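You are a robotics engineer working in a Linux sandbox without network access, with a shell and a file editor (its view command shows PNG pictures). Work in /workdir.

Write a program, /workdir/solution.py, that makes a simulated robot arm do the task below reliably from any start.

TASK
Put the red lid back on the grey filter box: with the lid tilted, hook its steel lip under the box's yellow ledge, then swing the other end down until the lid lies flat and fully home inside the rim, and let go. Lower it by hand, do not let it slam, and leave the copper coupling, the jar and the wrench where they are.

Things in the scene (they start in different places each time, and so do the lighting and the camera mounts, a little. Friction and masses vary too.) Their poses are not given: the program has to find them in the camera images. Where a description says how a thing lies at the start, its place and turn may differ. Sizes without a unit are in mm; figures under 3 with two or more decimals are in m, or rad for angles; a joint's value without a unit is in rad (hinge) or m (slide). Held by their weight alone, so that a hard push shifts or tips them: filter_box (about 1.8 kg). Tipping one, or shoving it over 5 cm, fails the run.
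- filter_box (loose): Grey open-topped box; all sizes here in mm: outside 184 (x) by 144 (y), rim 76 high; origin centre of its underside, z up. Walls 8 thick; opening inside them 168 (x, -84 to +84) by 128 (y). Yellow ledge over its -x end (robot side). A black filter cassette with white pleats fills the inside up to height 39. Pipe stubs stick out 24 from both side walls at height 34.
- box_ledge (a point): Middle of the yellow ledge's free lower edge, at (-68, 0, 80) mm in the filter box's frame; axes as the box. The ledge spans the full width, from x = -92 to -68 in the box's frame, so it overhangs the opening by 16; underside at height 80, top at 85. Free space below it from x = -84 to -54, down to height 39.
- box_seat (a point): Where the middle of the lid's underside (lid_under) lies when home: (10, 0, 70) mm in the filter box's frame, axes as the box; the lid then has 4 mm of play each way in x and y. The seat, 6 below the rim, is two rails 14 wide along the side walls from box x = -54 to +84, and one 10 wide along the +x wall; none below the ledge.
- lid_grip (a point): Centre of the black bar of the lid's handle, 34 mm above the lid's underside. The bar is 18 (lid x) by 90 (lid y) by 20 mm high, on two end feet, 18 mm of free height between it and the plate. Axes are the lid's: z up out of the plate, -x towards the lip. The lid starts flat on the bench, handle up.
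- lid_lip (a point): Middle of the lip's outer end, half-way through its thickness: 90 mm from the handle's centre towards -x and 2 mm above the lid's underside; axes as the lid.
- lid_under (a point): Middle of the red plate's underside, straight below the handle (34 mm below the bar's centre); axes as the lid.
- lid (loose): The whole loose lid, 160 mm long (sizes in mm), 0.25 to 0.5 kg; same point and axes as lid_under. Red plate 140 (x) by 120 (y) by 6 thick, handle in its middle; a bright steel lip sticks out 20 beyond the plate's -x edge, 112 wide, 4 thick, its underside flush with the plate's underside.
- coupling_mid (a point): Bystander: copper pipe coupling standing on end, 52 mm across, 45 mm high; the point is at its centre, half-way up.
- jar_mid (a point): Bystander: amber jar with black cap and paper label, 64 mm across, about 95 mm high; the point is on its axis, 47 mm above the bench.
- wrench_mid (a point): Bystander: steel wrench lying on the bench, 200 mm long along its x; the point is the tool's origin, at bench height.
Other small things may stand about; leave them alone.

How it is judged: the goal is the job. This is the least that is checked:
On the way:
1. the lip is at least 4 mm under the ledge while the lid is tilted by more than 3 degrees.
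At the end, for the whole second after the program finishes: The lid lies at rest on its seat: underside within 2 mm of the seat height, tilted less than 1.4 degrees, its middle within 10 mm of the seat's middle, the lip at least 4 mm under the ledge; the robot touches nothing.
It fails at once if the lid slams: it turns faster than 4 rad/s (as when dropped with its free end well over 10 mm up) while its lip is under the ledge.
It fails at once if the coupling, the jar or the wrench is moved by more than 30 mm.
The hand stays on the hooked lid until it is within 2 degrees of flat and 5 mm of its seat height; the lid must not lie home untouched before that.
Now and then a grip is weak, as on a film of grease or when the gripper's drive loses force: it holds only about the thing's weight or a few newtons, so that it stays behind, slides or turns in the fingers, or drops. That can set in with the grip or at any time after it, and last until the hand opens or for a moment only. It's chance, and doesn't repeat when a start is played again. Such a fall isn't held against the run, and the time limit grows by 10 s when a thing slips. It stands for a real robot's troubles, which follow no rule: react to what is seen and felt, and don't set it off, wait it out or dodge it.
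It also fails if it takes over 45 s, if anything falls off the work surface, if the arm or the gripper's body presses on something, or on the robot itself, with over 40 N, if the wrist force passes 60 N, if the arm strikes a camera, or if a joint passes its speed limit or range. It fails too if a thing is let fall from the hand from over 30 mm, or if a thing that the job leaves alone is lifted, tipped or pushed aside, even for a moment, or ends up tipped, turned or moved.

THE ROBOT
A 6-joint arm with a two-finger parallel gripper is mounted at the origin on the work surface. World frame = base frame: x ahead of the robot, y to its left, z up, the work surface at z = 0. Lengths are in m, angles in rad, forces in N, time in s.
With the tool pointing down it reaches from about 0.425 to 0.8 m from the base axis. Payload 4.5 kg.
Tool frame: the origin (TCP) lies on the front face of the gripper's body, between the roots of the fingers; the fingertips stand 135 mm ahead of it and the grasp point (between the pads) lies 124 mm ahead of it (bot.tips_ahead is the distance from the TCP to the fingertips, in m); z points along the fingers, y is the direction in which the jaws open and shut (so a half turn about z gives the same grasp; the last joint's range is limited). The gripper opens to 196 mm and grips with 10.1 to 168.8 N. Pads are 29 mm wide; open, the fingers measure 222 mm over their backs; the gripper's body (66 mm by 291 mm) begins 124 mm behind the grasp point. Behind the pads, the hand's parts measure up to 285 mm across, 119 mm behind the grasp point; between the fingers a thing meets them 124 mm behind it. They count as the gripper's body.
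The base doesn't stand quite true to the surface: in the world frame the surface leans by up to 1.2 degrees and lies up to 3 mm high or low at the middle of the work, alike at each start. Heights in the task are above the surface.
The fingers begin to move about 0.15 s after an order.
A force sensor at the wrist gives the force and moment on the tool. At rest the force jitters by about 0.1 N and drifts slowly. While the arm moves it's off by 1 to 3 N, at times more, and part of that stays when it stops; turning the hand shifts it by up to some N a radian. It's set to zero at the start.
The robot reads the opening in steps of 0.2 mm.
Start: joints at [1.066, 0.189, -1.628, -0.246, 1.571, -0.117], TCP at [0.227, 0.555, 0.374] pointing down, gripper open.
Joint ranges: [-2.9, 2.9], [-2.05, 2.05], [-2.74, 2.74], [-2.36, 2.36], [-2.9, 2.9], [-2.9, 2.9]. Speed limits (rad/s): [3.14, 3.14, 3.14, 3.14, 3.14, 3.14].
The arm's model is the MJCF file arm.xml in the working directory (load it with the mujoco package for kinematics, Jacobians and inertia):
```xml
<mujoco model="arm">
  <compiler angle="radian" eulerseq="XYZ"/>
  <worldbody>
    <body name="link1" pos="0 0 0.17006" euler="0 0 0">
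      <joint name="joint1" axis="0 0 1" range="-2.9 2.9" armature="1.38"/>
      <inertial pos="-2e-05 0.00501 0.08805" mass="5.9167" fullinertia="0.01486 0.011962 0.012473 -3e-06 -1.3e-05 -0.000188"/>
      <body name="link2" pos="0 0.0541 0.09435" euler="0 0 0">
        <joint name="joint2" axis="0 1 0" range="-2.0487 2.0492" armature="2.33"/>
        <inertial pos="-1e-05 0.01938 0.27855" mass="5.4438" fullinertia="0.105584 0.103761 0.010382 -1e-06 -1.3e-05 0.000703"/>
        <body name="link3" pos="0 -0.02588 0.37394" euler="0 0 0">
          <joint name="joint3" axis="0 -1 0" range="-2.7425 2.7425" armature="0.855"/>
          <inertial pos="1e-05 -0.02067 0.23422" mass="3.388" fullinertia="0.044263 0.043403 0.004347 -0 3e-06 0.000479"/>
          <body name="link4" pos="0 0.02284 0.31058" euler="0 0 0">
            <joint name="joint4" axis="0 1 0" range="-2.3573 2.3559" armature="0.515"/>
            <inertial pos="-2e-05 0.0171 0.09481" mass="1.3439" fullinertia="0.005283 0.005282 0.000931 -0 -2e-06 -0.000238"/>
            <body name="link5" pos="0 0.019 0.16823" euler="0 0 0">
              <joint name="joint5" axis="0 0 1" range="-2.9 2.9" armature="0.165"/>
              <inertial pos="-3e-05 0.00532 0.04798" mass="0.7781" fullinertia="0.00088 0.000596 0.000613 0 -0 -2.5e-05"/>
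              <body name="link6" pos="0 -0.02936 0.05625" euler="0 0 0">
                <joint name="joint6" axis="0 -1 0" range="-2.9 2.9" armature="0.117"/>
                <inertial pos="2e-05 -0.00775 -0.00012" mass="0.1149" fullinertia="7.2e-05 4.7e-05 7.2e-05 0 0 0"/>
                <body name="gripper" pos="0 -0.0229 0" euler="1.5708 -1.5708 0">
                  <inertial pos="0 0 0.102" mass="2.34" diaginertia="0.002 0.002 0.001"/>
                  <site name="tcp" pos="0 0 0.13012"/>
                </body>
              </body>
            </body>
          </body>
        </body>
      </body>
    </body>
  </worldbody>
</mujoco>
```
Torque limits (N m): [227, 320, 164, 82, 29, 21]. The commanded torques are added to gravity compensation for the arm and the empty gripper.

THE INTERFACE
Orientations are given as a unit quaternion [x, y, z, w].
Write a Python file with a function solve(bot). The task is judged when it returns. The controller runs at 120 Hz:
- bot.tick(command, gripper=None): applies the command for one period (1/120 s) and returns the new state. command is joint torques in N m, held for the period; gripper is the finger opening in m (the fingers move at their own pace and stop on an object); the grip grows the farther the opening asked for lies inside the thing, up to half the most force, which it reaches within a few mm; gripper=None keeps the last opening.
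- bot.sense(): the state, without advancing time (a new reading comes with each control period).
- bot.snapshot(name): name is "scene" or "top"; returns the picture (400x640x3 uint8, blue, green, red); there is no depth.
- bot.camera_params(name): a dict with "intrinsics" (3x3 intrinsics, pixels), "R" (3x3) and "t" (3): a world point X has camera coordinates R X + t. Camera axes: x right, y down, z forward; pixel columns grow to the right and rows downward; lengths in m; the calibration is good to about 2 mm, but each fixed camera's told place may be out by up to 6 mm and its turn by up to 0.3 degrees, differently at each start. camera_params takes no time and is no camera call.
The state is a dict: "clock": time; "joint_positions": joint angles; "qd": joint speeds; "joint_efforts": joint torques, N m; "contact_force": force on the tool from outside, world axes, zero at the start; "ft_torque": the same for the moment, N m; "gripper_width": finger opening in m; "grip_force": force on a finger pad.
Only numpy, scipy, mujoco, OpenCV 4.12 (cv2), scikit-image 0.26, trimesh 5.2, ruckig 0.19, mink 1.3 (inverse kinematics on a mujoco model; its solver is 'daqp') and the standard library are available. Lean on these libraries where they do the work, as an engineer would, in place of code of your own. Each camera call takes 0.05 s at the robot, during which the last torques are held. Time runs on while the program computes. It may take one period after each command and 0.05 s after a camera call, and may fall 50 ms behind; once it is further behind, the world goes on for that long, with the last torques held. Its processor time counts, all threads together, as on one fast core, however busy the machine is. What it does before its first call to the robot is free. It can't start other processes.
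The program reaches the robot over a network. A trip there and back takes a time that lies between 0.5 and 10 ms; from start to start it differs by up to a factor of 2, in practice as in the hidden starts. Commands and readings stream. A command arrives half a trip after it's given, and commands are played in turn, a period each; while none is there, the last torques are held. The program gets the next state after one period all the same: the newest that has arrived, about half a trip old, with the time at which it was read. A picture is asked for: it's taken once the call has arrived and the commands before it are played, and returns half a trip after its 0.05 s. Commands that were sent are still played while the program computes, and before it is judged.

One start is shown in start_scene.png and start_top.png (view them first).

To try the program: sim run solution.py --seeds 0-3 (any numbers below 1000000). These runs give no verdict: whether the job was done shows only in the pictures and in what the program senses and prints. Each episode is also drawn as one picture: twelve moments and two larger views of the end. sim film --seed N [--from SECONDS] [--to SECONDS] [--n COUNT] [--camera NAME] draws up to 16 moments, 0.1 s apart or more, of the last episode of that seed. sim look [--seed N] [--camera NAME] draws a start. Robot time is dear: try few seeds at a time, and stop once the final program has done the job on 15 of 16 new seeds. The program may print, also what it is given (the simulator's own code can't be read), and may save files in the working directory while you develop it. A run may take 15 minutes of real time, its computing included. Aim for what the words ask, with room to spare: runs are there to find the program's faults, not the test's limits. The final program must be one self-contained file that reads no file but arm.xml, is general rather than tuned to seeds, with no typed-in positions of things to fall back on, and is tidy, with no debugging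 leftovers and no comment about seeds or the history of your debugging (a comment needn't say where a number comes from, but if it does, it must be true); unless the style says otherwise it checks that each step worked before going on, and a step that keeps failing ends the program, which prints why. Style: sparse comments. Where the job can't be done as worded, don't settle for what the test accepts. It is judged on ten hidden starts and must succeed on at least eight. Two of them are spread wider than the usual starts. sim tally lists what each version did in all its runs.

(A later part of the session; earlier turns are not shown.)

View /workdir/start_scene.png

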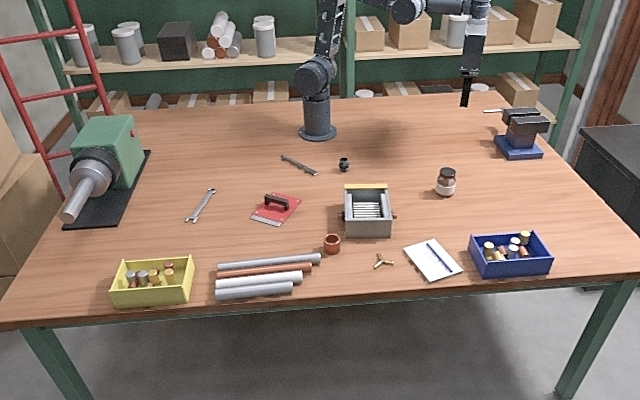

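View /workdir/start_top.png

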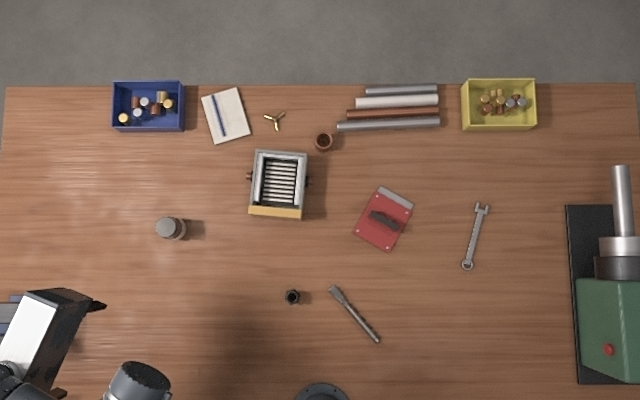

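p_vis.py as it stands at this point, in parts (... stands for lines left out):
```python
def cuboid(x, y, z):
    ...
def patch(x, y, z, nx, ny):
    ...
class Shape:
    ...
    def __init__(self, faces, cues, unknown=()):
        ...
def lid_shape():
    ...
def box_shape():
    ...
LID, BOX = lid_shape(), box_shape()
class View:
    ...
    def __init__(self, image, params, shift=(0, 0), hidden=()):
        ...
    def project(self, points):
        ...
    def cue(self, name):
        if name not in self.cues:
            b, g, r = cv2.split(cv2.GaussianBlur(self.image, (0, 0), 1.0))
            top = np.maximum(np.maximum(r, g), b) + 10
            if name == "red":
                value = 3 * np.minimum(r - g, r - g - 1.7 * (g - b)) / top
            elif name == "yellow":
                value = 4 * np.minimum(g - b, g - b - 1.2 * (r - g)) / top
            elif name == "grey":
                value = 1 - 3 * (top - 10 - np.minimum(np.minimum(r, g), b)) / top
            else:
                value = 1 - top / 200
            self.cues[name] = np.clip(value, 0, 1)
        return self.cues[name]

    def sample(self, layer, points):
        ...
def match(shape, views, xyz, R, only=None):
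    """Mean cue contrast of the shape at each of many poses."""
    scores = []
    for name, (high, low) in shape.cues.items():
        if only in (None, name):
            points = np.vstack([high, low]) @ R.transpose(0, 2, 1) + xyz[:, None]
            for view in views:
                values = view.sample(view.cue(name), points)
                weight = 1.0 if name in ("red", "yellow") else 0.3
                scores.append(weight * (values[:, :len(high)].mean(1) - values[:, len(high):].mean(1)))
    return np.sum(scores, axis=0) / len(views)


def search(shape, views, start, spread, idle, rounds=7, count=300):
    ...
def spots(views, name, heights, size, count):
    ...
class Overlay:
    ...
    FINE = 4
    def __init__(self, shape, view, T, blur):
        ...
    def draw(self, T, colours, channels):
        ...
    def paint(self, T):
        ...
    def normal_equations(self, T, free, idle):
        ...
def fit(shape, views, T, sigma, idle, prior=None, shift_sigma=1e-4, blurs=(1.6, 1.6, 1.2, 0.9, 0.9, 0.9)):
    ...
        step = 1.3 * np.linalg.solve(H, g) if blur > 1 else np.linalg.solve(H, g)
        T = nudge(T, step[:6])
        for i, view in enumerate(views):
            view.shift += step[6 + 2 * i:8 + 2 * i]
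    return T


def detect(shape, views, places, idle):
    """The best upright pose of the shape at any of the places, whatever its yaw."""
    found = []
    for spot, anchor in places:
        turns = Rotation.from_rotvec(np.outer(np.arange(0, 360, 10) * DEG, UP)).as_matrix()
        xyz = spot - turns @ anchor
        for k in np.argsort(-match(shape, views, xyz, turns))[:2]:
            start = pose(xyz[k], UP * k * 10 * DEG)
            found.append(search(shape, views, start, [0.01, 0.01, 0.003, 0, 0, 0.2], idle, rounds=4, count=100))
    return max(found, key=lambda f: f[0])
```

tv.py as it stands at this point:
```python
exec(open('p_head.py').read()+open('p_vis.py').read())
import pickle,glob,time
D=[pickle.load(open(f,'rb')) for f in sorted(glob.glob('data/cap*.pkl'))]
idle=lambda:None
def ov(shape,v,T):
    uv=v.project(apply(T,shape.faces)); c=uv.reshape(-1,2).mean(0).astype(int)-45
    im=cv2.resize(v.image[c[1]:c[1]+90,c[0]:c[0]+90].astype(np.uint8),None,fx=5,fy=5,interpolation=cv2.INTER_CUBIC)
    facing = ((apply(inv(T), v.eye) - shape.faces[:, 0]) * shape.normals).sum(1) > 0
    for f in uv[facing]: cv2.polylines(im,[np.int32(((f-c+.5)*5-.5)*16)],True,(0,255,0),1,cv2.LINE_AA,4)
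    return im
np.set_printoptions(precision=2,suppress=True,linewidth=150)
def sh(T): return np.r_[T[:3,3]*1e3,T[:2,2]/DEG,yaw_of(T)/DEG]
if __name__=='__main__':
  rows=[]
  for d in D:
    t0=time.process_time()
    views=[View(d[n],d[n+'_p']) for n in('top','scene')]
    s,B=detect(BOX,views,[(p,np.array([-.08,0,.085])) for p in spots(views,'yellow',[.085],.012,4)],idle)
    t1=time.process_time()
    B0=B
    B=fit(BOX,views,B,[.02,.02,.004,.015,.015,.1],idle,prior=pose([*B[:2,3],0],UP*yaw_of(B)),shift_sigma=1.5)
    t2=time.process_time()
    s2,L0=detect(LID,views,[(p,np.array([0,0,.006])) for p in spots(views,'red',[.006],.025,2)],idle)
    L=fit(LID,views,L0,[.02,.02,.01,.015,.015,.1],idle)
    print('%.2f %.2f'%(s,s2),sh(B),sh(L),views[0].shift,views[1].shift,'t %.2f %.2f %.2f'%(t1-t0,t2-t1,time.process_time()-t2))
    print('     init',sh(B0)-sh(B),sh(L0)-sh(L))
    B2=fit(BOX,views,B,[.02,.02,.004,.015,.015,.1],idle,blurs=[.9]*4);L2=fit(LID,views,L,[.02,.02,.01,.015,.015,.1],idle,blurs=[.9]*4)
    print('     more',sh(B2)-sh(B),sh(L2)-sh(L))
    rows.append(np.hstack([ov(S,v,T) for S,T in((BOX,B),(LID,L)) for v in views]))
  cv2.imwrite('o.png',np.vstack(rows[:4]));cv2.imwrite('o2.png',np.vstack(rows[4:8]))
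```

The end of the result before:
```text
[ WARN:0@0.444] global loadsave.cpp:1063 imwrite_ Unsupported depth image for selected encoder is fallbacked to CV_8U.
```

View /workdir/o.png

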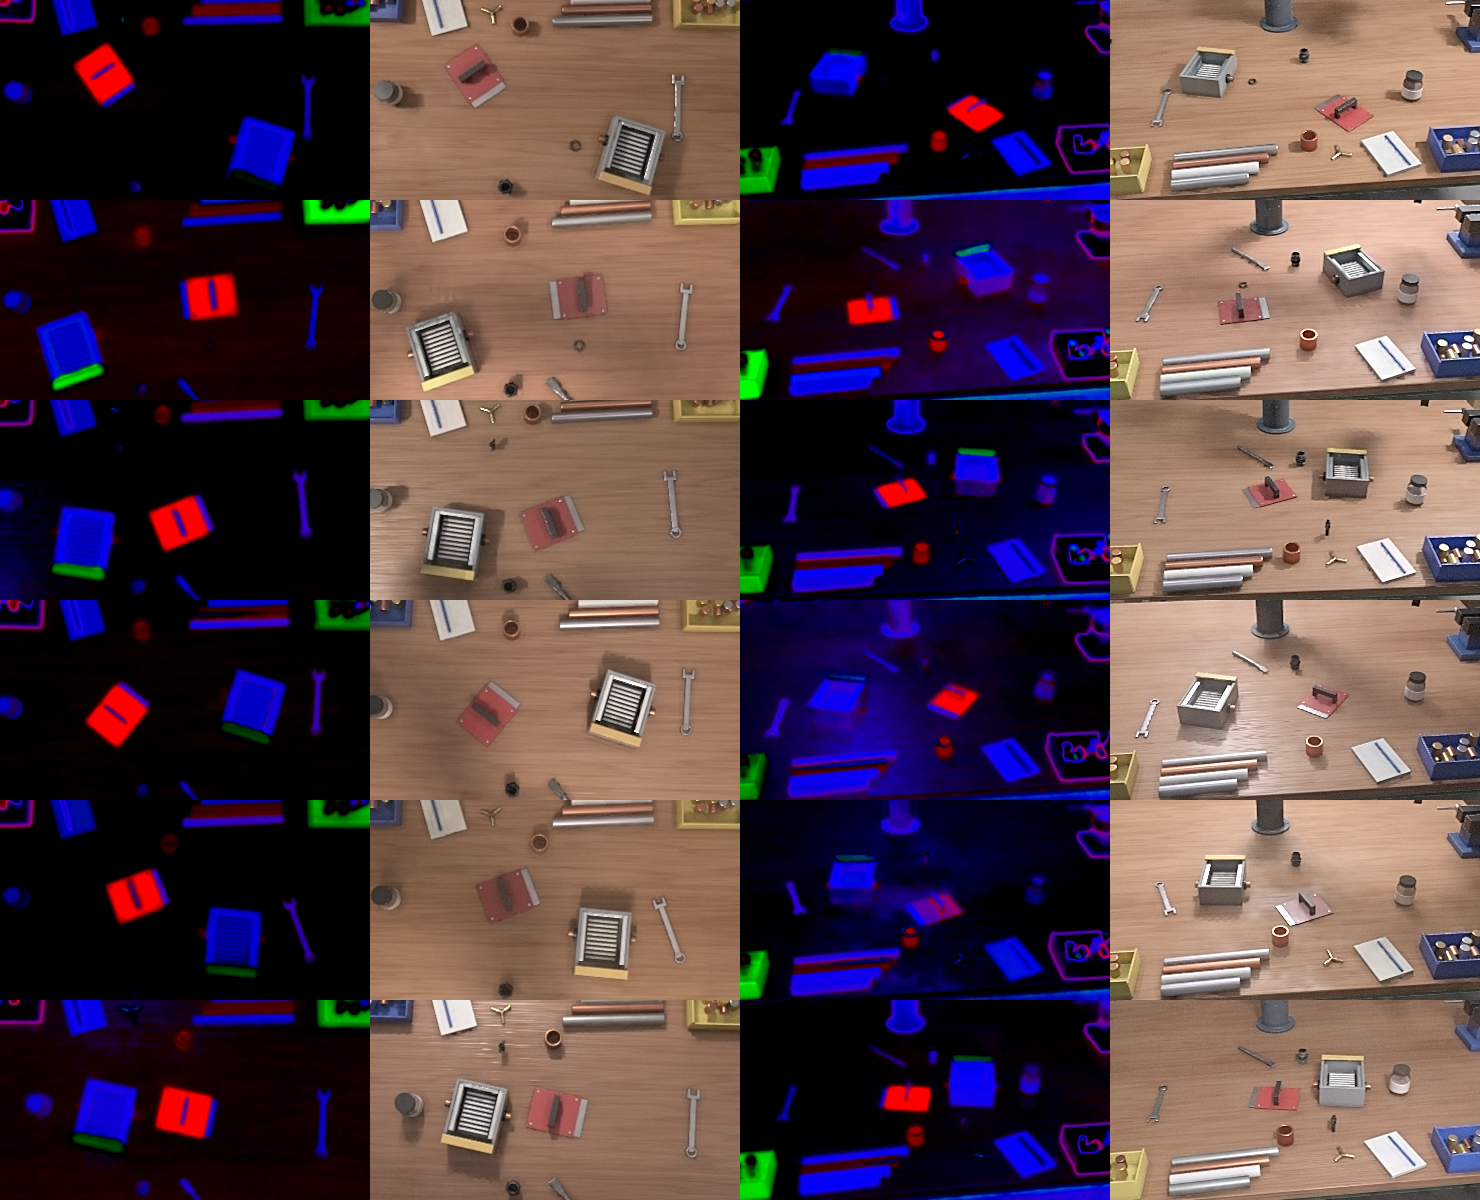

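```bash
cd /workdir; python - <<'E'
s=open('p_vis.py').read()
s=s.replace("value = 3 * np.minimum(r - g","value = 2 * np.minimum(r - g").replace("g - b - 1.2 * (r - g)","g - b - 0.7 * (r - g)")
i=s.index("def detect(")
s=s[:i]+'''def detect(shape, views, places, idle):
    """The best upright pose of the shape near any of the places, whatever its yaw."""
    around = np.arange(-24, 25, 8) * MM
    grid = np.array(list(itertools.product(around, around, [0], np.arange(0, 360, 10) * DEG)))
    turns = Rotation.from_rotvec(grid[:, 3:] * UP).as_matrix()
    found = []
    for place in places:
        xyz = grid[:, :3] + [*place[:2], 0]
        k = match(shape, views, xyz, turns).argmax()
        found.append(search(shape, views, pose(xyz[k], UP * grid[k, 3]), [0.006, 0.006, 0.003, 0, 0, 0.1],
                            idle, rounds=5, count=150))
    return max(found, key=lambda f: f[0])
'''
s=s.replace('weight = 1.0 if name in ("red", "yellow") else 0.3','weight = 1.0 if name == "red" else 0.5')
open('p_vis.py','w').write(s)
s=open('tv.py').read()
s=s.replace("[(p,np.array([-.08,0,.085])) for p in spots(views,'yellow',[.085],.012,4)]","spots(views,'grey',[.06],.05,5)").replace("[(p,np.array([0,0,.006])) for p in spots(views,'red',[.006],.025,2)]","spots(views,'red',[.006],.045,2)")
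open('tv.py','w').write(s)
E
OMP_NUM_THREADS=1 OPENBLAS_NUM_THREADS=1 python tv.py
```

View /workdir/o2.png

```text
0.53 1.00 [ 426.46 -268.84    2.34   -0.01    0.61  -16.24] [660.86 185.33   3.62  -0.09   0.79  35.74] [0.67 0.47] [0.27 0.44] t 0.13 0.13 0.17
     init [-2.91  1.01 -7.65  0.01 -0.61  1.22] [-1.23 -1.06  0.24  0.09 -0.79  0.67]
     more [ 0.16 -0.42  0.26 -0.2   0.23  0.07] [-0.11  0.03 -0.26 -0.01  0.32 -0.  ]
0.57 0.99 [434.6  277.73  -4.96  -0.06  -0.27  17.85] [ 585.4  -127.81   -4.27   -0.15    0.3   -84.72] [-1.13  0.92] [-0.83  1.37] t 0.10 0.13 0.14
     init [ 0.33 -0.24 -7.56  0.06  0.27 -1.96] [-0.38  0.5  -1.13  0.15 -0.3  -0.14]
     more [-0.11  0.16  0.39  0.02  0.19  0.11] [ 0.05 -0.02  0.16 -0.24  0.07  0.  ]
0.58 1.05 [549.07 210.4   -5.98  -0.36  -0.21   3.01] [ 501.24 -184.99   -2.15   -0.14    0.24   75.19] [-0.11 -0.85] [0.86 1.01] t 0.11 0.11 0.14
     init [ 0.73 -1.21 -0.94  0.36  0.21  0.49] [ 0.02 -0.8   0.53  0.14 -0.24  0.69]
     more [ 0.13  0.26 -0.27 -0.1  -0.07 -0.02] [ 0.02  0.02  0.09 -0.05  0.06 -0.  ]
0.69 0.94 [ 598.69 -144.19    2.95    0.51    0.71  -19.48] [ 530.87  310.05    1.74   -0.09    1.02 -159.16] [-0.38 -2.02] [ 0.61 -1.4 ] t 0.10 0.12 0.13
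     init [ 5.34  3.22  6.67 -0.51 -0.71  0.22] [ 0.64  0.91 -2.74  0.09 -1.02  0.2 ]
     more [-0.13 -0.37 -0.09 -0.09  0.31  0.06] [ 0.1  -0.12 -0.03 -0.35  0.48  0.1 ]
0.64 1.03 [440.01 224.88   2.07   0.9   -0.1   -8.82] [494.13 -42.08   3.45  -0.1    0.1  111.06] [-1.81 -1.34] [0.45 2.01] t 0.09 0.11 0.14
     init [ 2.44  3.23 -9.28 -0.9   0.1   0.08] [ 0.38 -1.59 -0.73  0.1  -0.1  -0.44]
     more [ 0.2  -0.15  0.54 -0.05  0.19  0.  ] [ 0.02 -0.03  0.28 -0.29 -0.17 -0.  ]
0.48 0.96 [ 549.89 -230.83    3.23    0.07    0.56  -16.86] [529.57 159.73   3.44  -0.43   0.34 142.15] [-0.76 -0.59] [-0.18  0.45] t 0.10 0.12 0.14
     init [ 2.25  2.3  -0.95 -0.07 -0.56  0.51] [ 1.54 -0.56 -2.28  0.43 -0.34 -0.5 ]
     more [-0.17 -0.03 -0.   -0.05  0.05 -0.03] [-0.07 -0.04  0.37  0.18  0.17  0.12]
0.49 0.76 [ 455.42 -192.38   -5.5     0.3     0.71   -4.75] [590.54  87.77  -6.08  -0.37   0.62 111.56] [ 0.79 -0.39] [-0.42  0.31] t 0.09 0.10 0.13
     init [-0.4  -0.7  -5.53 -0.3  -0.71  0.09] [ 1.07  0.04 -1.89  0.37 -0.62 -0.63]
     more [ 0.25 -0.12  0.46 -0.2   0.16  0.05] [ 0.06  0.05 -0.3  -0.27  0.14 -0.05]
0.61 1.10 [519.04 190.46  -2.16  -1.06   0.15 -11.  ] [539.13 -31.03  -1.6    0.27  -0.1   79.11] [ 0.68 -0.49] [ 1.34 -0.67] t 0.10 0.11 0.13
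     init [-1.49  0.04  2.1   1.06 -0.15  0.45] [-0.42 -1.33  0.07 -0.27  0.1   0.4 ]
     more [ 0.4  -0.78  0.17 -0.35  0.29  0.02] [-0.08  0.02 -0.01  0.04 -0.01  0.02]
```

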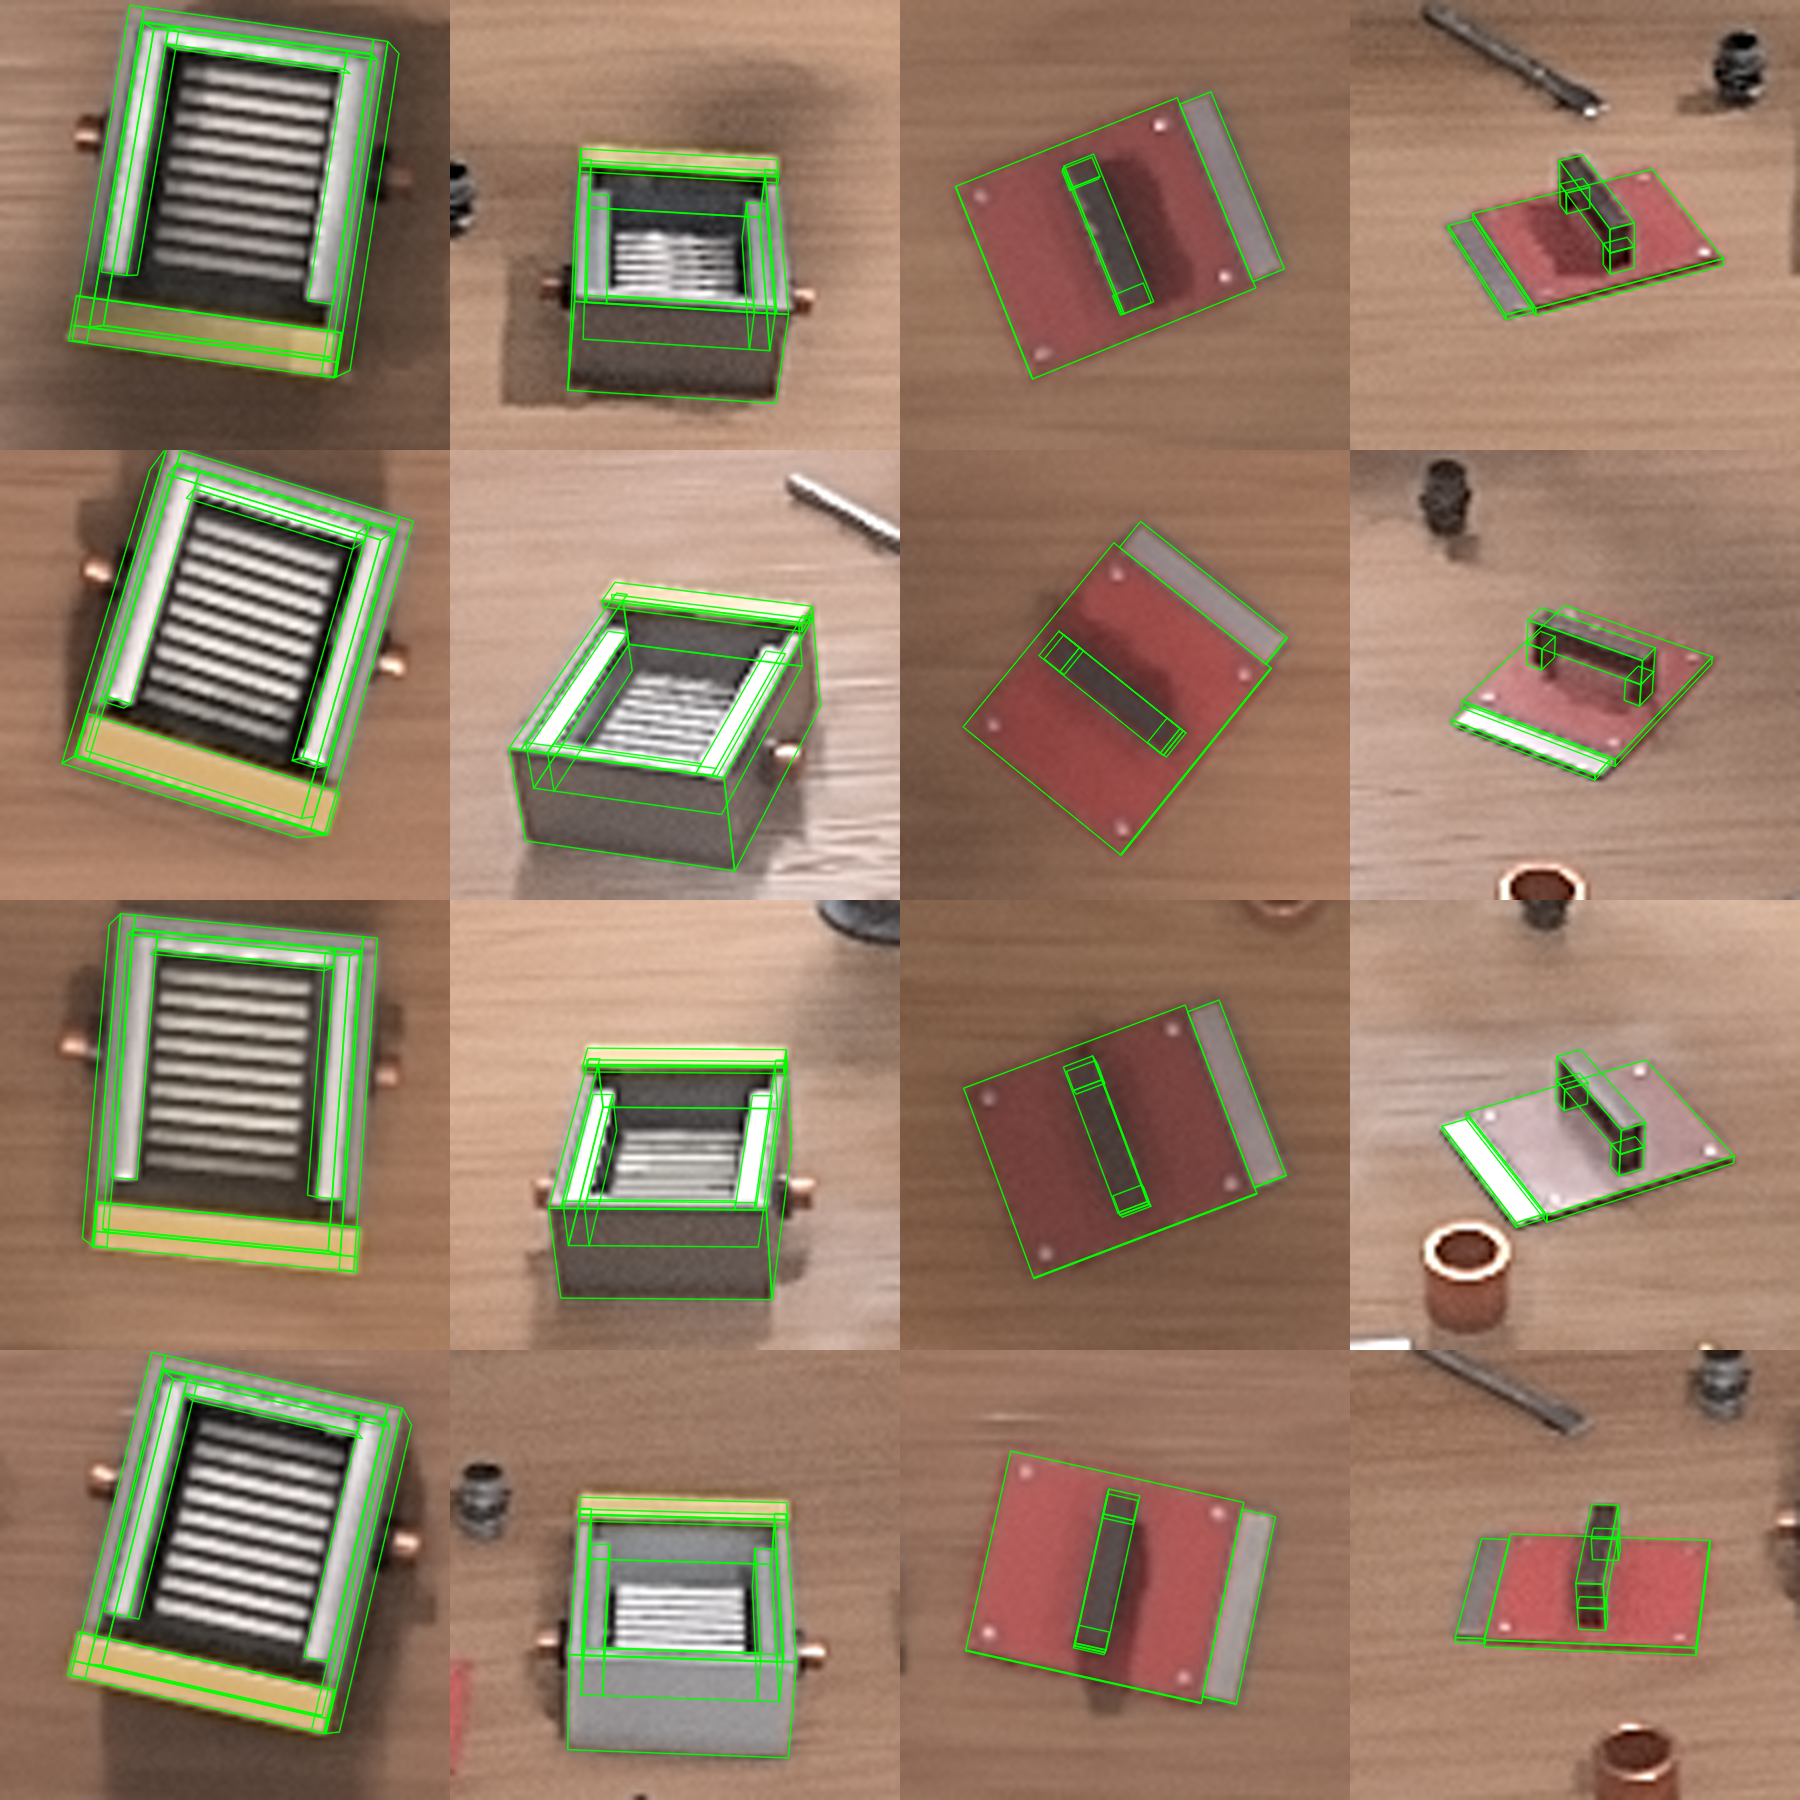

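```bash
cd /workdir; cat > p_arm.py <<'E'


# ---------------------------------------------------------------- arm

class Slipped(Trouble):
    """The lid has left the fingers."""


class Arm:
    """Computed-torque control. Hand poses are those of the grasp point."""
    GRASP = pose((0, 0, 0.124))
    OMEGA = np.array([22.0, 22, 24, 26, 26, 26])

    def __init__(self):
        self.model = mujoco.MjModel.from_xml_path("arm.xml")
        self.model.site("tcp").pos[2] += self.GRASP[2, 3]
        self.model.site("tcp").sameframe = 0
        self.data = mujoco.MjData(self.model)
        self.config = mink.Configuration(self.model)
        self.task = mink.FrameTask("tcp", "site", 1.0, 0.3)
        self.limits = [mink.ConfigurationLimit(self.model, min_distance_from_limits=0.04)]
        self.max_torque = 0.8 * np.array([227, 320, 164, 82, 29, 21])
        self.opening = None
        self.holding = False

    def connect(self, bot):
        self.bot = bot
        self.read(bot.sense())
        self.q_ref = self.q.copy()
        self.qd_ref, self.qdd_ref, self.integral = np.zeros((3, 6))
        self.target = self.hand
        self.wrench = np.zeros(6)
        self.zero = np.zeros(6)

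    def read(self, state):
        self.state, self.q = state, np.array(state["joint_positions"])
        self.data.qpos[:], self.data.qvel[:] = self.q, state["qd"]
        mujoco.mj_forward(self.model, self.data)
        site = self.data.site("tcp")
        self.hand = pose(site.xpos)
        self.hand[:3, :3] = site.xmat.reshape(3, 3)

    def tick(self, q_ref):
        qd_ref = (q_ref - self.q_ref) / DT
        self.qdd_ref += 0.5 * (np.clip((qd_ref - self.qd_ref) / DT, -8, 8) - self.qdd_ref)
        error = self.q_ref - self.qd_ref * DT / 2 - self.q
        self.q_ref, self.qd_ref = q_ref.copy(), qd_ref
        w = self.OMEGA
        self.integral = np.clip(self.integral + 5 * w ** 2 * error * DT, -12, 12)
        accel = self.qdd_ref + w ** 2 * error + 1.6 * w * (qd_ref - self.state["qd"]) + self.integral
        torque = np.zeros(6)
        mujoco.mj_mulM(self.model, self.data, torque, accel)
        self.read(self.bot.tick(np.clip(torque, -self.max_torque, self.max_torque), self.opening))
        self.wrench += 0.3 * (np.r_[self.state["contact_force"], self.state["ft_torque"]] - self.wrench)
        if self.holding and self.state["gripper_width"] < 0.012:
            self.holding = False
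            raise Slipped("the lid slipped out of the fingers")

    def idle(self):
        self.tick(self.q_ref)

    def wait(self, seconds):
        for _ in range(round(seconds / DT)):
            self.idle()

    def tare(self):
        self.wait(0.15)
        self.zero = self.wrench.copy()

    @property
    def force(self):
        return self.wrench[:3] - self.zero[:3]

    def solve(self, hand, q, rounds):
        self.config.update(q)
        self.task.set_target(mink.SE3.from_matrix(hand))
        for _ in range(rounds):
            step = mink.solve_ik(self.config, [self.task], 1.0, "daqp", damping=1e-6, limits=self.limits)
            self.config.integrate_inplace(step / max(1.0, np.abs(step).max() / 0.4), 1.0)
        return self.config.q

    def joints_for(self, hand):
        """Elbow-up joint angles for a hand pose, or None if it is out of reach."""
        bearing = np.arctan2(hand[1, 3], hand[0, 3])
        q = np.array([bearing, 0.19, -1.63, -0.25, np.pi / 2, 0])
        down = self.forward(q)
        q[5] = np.clip(np.angle(np.exp(1j * (yaw_of(down) - yaw_of(hand)))), -2.8, 2.8)
        q = self.solve(hand, q, 8)
        return q if norm(self.task.compute_error(self.config)) < 1e-3 else None

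    def forward(self, q):
        self.config.update(q)
        return self.config.get_transform_frame_to_world("tcp", "site").as_matrix()

    def follow(self, hand):
        self.target = hand
        self.tick(self.solve(hand, self.q_ref, 1))

    @staticmethod
    def profile(distance, speed, accel):
        """Jerk-limited rest-to-rest samples from 0 to 1, one per period."""
        distance = max(distance, 1e-6)
        given, plan = ruckig.InputParameter(1), ruckig.Trajectory(1)
        given.target_position = [distance]
        given.max_velocity, given.max_acceleration, given.max_jerk = [speed], [accel], [8 * accel]
        ruckig.Ruckig(1).calculate(given, plan)
        for t in np.arange(DT, plan.duration + DT, DT):
            yield plan.at_time(min(t, plan.duration))[0][0] / distance

    def swing(self, q, pace=1.0):
        start = self.q_ref
        span = np.abs((q - start) * [1.6, 1.6, 1.3, 1, 1, 1]).max()
        for s in self.profile(span, 2.0 * pace, 4.0 * pace):
            self.tick(start + s * (q - start))
            self.target = None
        self.target = self.forward(q)

    def glide(self, hand, speed=0.25, limit=25.0, along=None):
        """Move straight. Stops and returns True once the force (against along, if given) passes limit."""
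        start = self.target
        step = offset(start, hand)
        for s in self.profile(max(norm(step[:3]), 0.2 * norm(step[3:])), speed, min(1.0, 12 * speed)):
            self.follow(nudge(start, s * step))
            if (norm(self.force) if along is None else -self.force @ along) > limit:
                return True
        return False

    def touch(self, direction, distance, speed=0.02, limit=3.0):
        """Feel along a direction; returns the hand's pose at first contact, or None."""
        self.tare()
        if not self.glide(nudge(self.target, np.r_[direction * distance, 0, 0, 0]), speed, limit, direction):
            return None
        return self.hand.copy()

    def silhouette(self):
        """Convex point sets that enclose the fingers, the gripper and the links."""
        half = self.state["gripper_width"] / MM / 2 + 18
        parts = [cuboid((-18, 18), (-half, half), (-125, 13)), cuboid((-37, 37), (-148, 148), (-220, -115))]
        parts = [apply(self.hand, np.vstack(part)) for part in parts]
        ball = np.vstack([np.eye(3), -np.eye(3), np.array(list(itertools.product((-0.6, 0.6), repeat=3)))]) * 0.07
        chain = self.data.xpos[3:]
        return parts + [np.vstack([a + ball, b + ball]) for a, b in zip(chain, chain[1:])]
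E
cat > t1.py <<'E'
exec(open('p_head.py').read()+open('p_vis.py').read()+open('p_arm.py').read())
import pickle,time
np.set_printoptions(precision=2,suppress=True,linewidth=150)
def sh(T): return np.r_[T[:3,3]*1e3,T[:2,2]/DEG,yaw_of(T)/DEG]
def solve(bot):
    arm=Arm(); log=[]; pics=[]; marks=[]
    t0=arm.tick
    def tick(q):
        t0(q); s=arm.state
        log.append(np.r_[s['clock'],arm.q_ref,arm.q,s['contact_force'],s['ft_torque'],s['gripper_width'],s['grip_force'],arm.hand[:3,3],s['qd'],s['joint_efforts']])
    arm.tick=tick
    def mark(n): marks.append((n,arm.state['clock'])); print(n,arm.state['clock'],arm.force,sh(arm.hand))
    arm.connect(bot); idle=arm.idle
    def snap():
        v=[View(bot.snapshot(n),bot.camera_params(n)) for n in('top','scene')]
        pics.append(([x.image.astype(np.uint8) for x in v],arm.hand.copy(),arm.silhouette()));return v
    try:
        views=snap()
        s,B=detect(BOX,views,spots(views,'grey',[.06],.05,5),idle)
        B=fit(BOX,views,B,[.02,.02,.004,.015,.015,.1],idle,prior=pose([*B[:2,3],0],UP*yaw_of(B)),shift_sigma=1.5)
        s2,L=detect(LID,views,spots(views,'red',[.006],.045,2),idle)
        L=fit(LID,views,L,[.02,.02,.01,.015,.015,.1],idle)
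        print(sh(B),sh(L)); mark('seen')
        L=pose(L[:3,3],UP*yaw_of(L)); B=pose(B[:3,3],UP*yaw_of(B))
        def tilted(x,z,a): return B@pose((x*MM,0,z*MM),(0,-a*DEG,0))@pose((.09,0,0))
        opts=[]
        for sg in(1,-1):
            G=pose((0,0,.033),(0,0,sg*np.pi/2))@pose(rotvec=(np.pi,0,0))
            qa=arm.joints_for(pose((0,0,.11))@L@G); qb=arm.joints_for(tilted(-35,125,10)@G)
            print(qa,qb)
            if qa is not None and qb is not None: opts.append((abs(qa[5]-qb[5]),G,qa,qb))
        _,G,qa,qb=min(opts,key=lambda o:o[0])
        arm.opening=.06
        arm.swing(qa); mark('above'); arm.tare()
        arm.glide(L@pose((0,0,-.002))@G); mark('down')
        h=arm.touch(-UP,.035); mark('touch')
        dz=h[2,3]-.0112-.006-L[2,3]; print('dz',dz)
        L[2,3]+=dz;B[2,3]+=dz
        arm.glide(L@G,.1); arm.tare(); mark('close')
        arm.opening=0; arm.wait(1.0); mark('closed'); snap()
        arm.glide(pose((0,0,.11))@L@G); arm.wait(.2); mark('lifted')
        arm.swing(qb,.7); arm.tare();mark('carried')
        arm.glide(tilted(-35,90,10)@G); arm.wait(.3); mark('hover'); snap()
        h=arm.touch(-UP,.035); mark('rail'); print(sh(inv(B)@h@inv(G)@pose((-.09,0,0)))); arm.wait(.4); mark('rested'); snap()
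        arm.glide(tilted(-35,125,10)@G); arm.wait(.3);mark('up')
    finally:
        pickle.dump(dict(log=np.array(log),pics=pics,marks=marks,B=B,L=L,G=G,sh=[v.shift for v in views],p=[bot.camera_params(n) for n in('top','scene')]),open('data/t1_%d.pkl'%(B[0,3]*1e3),'wb'))
E
cat p_head.py p_vis.py p_arm.py > r1.py; tail -n +2 t1.py >> r1.py
python - <<'E'
exec(open('/workdir/r1.py').read())
a=Arm()
print(a.forward(np.array([1.066, 0.189, -1.628, -0.246, 1.571, -0.117])),yaw_of(a.forward(np.array([1.066, 0.189, -1.628, -0.246, 1.571, 0.883]))))
for r in(.36,.4,.45,.6,.75,.8):
  for y in (0,2.):
    t=time.time();print(r,a.joints_for(pose((r,0,.13),(0,-.18,0))@pose(rotvec=(0,0,y))@pose(rotvec=(np.pi,0,0))),time.time()-t)
E
```

```text
[[ 0.38  0.93 -0.    0.23]
 [ 0.93 -0.38 -0.    0.56]
 [-0.   -0.   -1.    0.25]
 [ 0.    0.    0.    1.  ]] 0.1829963020302285
0.36 None 0.00144195556640625
0.36 None 0.0007658004760742188
0.4 [-0.2  -0.23 -2.66 -1.04  1.61 -0.2 ] 0.0006654262542724609
0.4 [-0.2  -0.23 -2.66 -1.04  1.61 -2.2 ] 0.0006594657897949219
0.45 [-0.18 -0.06 -2.54 -1.09  1.6  -0.18] 0.0006518363952636719
0.45 [-0.18 -0.06 -2.54 -1.09  1.6  -2.18] 0.0006420612335205078
0.6 [-0.13  0.3  -2.1  -1.01  1.59 -0.13] 0.0006215572357177734
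0.6 [-0.13  0.3  -2.1  -1.01  1.59 -2.13] 0.0008726119995117188
0.75 [-0.1   0.62 -1.56 -0.79  1.59 -0.1 ] 0.0007498264312744141
0.75 [-0.1   0.62 -1.56 -0.79  1.59 -2.1 ] 0.0006113052368164062
0.8 [-0.09  0.73 -1.35 -0.69  1.59 -0.09] 0.0005817413330078125
0.8 [-0.09  0.73 -1.35 -0.69  1.59 -2.09] 0.0005731582641601562
```

```bash
cd /workdir; sim run r1.py --seeds 1-2; cat > pl.py <<'E'
import pickle,sys,numpy as np,cv2
def plot(series,t,marks,name,W=1800,H=170):
    out=[]
    for title,Y in series:
        Y=np.atleast_2d(Y.T).T
        im=np.full((H,W,3),255,np.uint8); lo,hi=Y.min(),Y.max()+1e-9
        X=(t-t[0])/(t[-1]-t[0])*(W-1)
        for n,c in marks:
            x=int((c-t[0])/(t[-1]-t[0])*(W-1)); cv2.line(im,(x,0),(x,H),(200,200,200));cv2.putText(im,n,(x-40,H-5),0,.4,(90,90,90))
        y0=int(H-5-(0-lo)/(hi-lo)*(H-10)); cv2.line(im,(0,y0),(W,y0),(200,200,200))
        for k in range(Y.shape[1]):
            cv2.polylines(im,[np.int32(np.c_[X,H-5-(Y[:,k]-lo)/(hi-lo)*(H-10)])],False,[(0,0,255),(0,160,0),(255,0,0),(0,160,200),(200,0,200),(0,0,0)][k])
        cv2.putText(im,'%s [%.3g, %.3g]'%(title,lo,hi),(5,14),0,.5,(0,0,0)); cv2.line(im,(0,H-1),(W,H-1),(0,0,0)); out.append(im)
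    cv2.imwrite(name,np.vstack(out))
if __name__=='__main__':
    d=pickle.load(open(sys.argv[1],'rb'));l=d['log']
    if len(sys.argv)>2: l=l[(l[:,0]>float(sys.argv[2]))&(l[:,0]<float(sys.argv[3]))]
    e=(l[:-1,1:7]-l[1:,7:13])*1e3; l=l[1:]
    plot([('err mrad',e.clip(-6,6)),('F',l[:,13:16]),('M',l[:,16:19]),('w',l[:,19]),('grip',l[:,20]),('z',l[:,23]),('qd',l[:,24:30]),('dt',np.diff(l[:,0],prepend=l[0,0]))],l[:,0],d['marks'],'o.png')
E
ls data/t1*; python pl.py $(ls data/t1*|head -1)
```

View /workdir/o.png

```text
seed 1: ran (15.02 s)
  peaks (forces smoothed over 0.04 s; joint_speed as a share of its limit): {'wrist_N': 6.52, 'joint_speed': 0.64}
  printed:
    [434.6  277.73  -4.96  -0.06  -0.27  17.85] [ 585.4  -127.81   -4.27   -0.15    0.3   -84.72]
    seen 1.9917 [-0.01 -0.02 -0.05] [226.65 555.08 248.92  -0.04  -0.08  67.78]
    [-0.33  0.31 -1.86 -0.6   1.57 -0.42] [ 0.43  0.13 -2.15 -0.89  1.55 -1.45]
    [-0.33  0.31 -1.86 -0.6   1.57  2.72] [ 0.43  0.13 -2.15 -0.89  1.55  1.69]
    above 4.0417 [-0.52  3.21 -0.14] [ 585.24 -128.19  138.69   -0.      0.   -174.86]
    down 5.0167 [-0.06 -0.37 -0.09] [ 585.44 -127.83   26.86    0.03   -0.01 -174.75]
    touch 5.775 [-3.23  1.52  6.98] [ 585.54 -127.82   16.87    0.02   -0.01 -174.73]
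    dz 0.003940721897973694
    close 6.3333 [0. 0. 0.] [ 585.36 -127.76   32.71   -0.     -0.   -174.7 ]
    closed 7.3333 [-0.4   0.5   0.73] [ 585.49 -127.81   32.85    0.01   -0.02 -174.69]
    lifted 8.4583 [ 0.14 -0.11 -3.19] [ 585.3  -127.75  143.14   -0.01   -0.01 -174.69]
    carried 10.1167 [0. 0. 0.] [479.91 292.66 168.18   9.49   3.02 -72.03]
    hover 10.9167 [0.25 0.1  0.19] [480.18 292.37 136.86   9.49   3.01 -72.06]
    rail 12.3 [-0.51 -0.67  3.25] [480.38 292.5  116.83   9.5    3.07 -72.15]
    [-34.76   0.03  69.67  -9.98  -0.01  -0.  ]
    rested 12.7 [ 0.29 -0.34  4.25] [480.52 292.64 116.95   9.53   3.12 -72.17]
    up 13.7167 [-0.15 -0.04 -0.07] [480.12 292.46 172.49   9.46   3.08 -72.19]
seed 2: ran (14.47 s)
  peaks (forces smoothed over 0.04 s; joint_speed as a share of its limit): {'wrist_N': 6.79, 'joint_speed': 0.55}
  printed:
    [ 426.46 -268.84    2.34   -0.01    0.61  -16.24] [660.86 185.33   3.62  -0.09   0.79  35.74]
    seen 1.9917 [-0.03 -0.04 -0.02] [226.67 555.08 248.92  -0.05  -0.08  67.78]
    [ 0.17  0.5  -1.53 -0.46  1.57 -2.02] [-0.71  0.08 -2.17 -0.84  1.64 -1.99]
    [ 0.17  0.5  -1.53 -0.46  1.57  1.12] [-0.71  0.08 -2.17 -0.84  1.64  1.15]
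    above 3.3333 [-0.82 -0.94  0.03] [661.01 184.67 146.54  -0.    -0.01 -54.39]
    down 4.3083 [-0.05  0.02 -0.29] [660.95 185.33  34.8    0.03  -0.   -54.32]
    touch 5.5917 [-3.97 -0.14  7.29] [660.93 185.39  14.22   0.01   0.   -54.26]
    dz -0.006602960892720545
    close 6.15 [0. 0. 0.] [660.8  185.37  30.03  -0.     0.   -54.25]
    closed 7.15 [ 0.18 -0.14 -0.77] [660.76 185.36  30.06  -0.02  -0.   -54.25]
    lifted 8.275 [ 0.05 -0.18 -3.8 ] [660.75 185.38 140.45  -0.01   0.   -54.25]
    carried 10.0583 [0. 0. 0.] [ 472.16 -282.38  175.5     9.59   -2.76 -106.29]
    hover 10.9167 [ 0.02 -0.16  0.22] [ 472.36 -282.41  133.57    9.58   -2.75 -106.28]
    rail 11.7917 [-0.22  0.26  3.24] [ 472.67 -282.26  123.74    9.58   -2.8  -106.22]
    [-34.76   0.01  79.83  -9.98   0.01   0.02]
    rested 12.1917 [ 0.39 -0.32  4.32] [ 472.79 -282.38  123.79    9.61   -2.83 -106.24]
    up 13.1667 [-0.16  0.13 -0.11] [ 472.45 -282.12  169.18    9.54   -2.79 -106.24]
seed 1 drawn, picture: /workdir/pics/film_10_1.png
seed 2 drawn, picture: /workdir/pics/film_10_2.png
2 run
data/t1_426.pkl
data/t1_434.pkl
```

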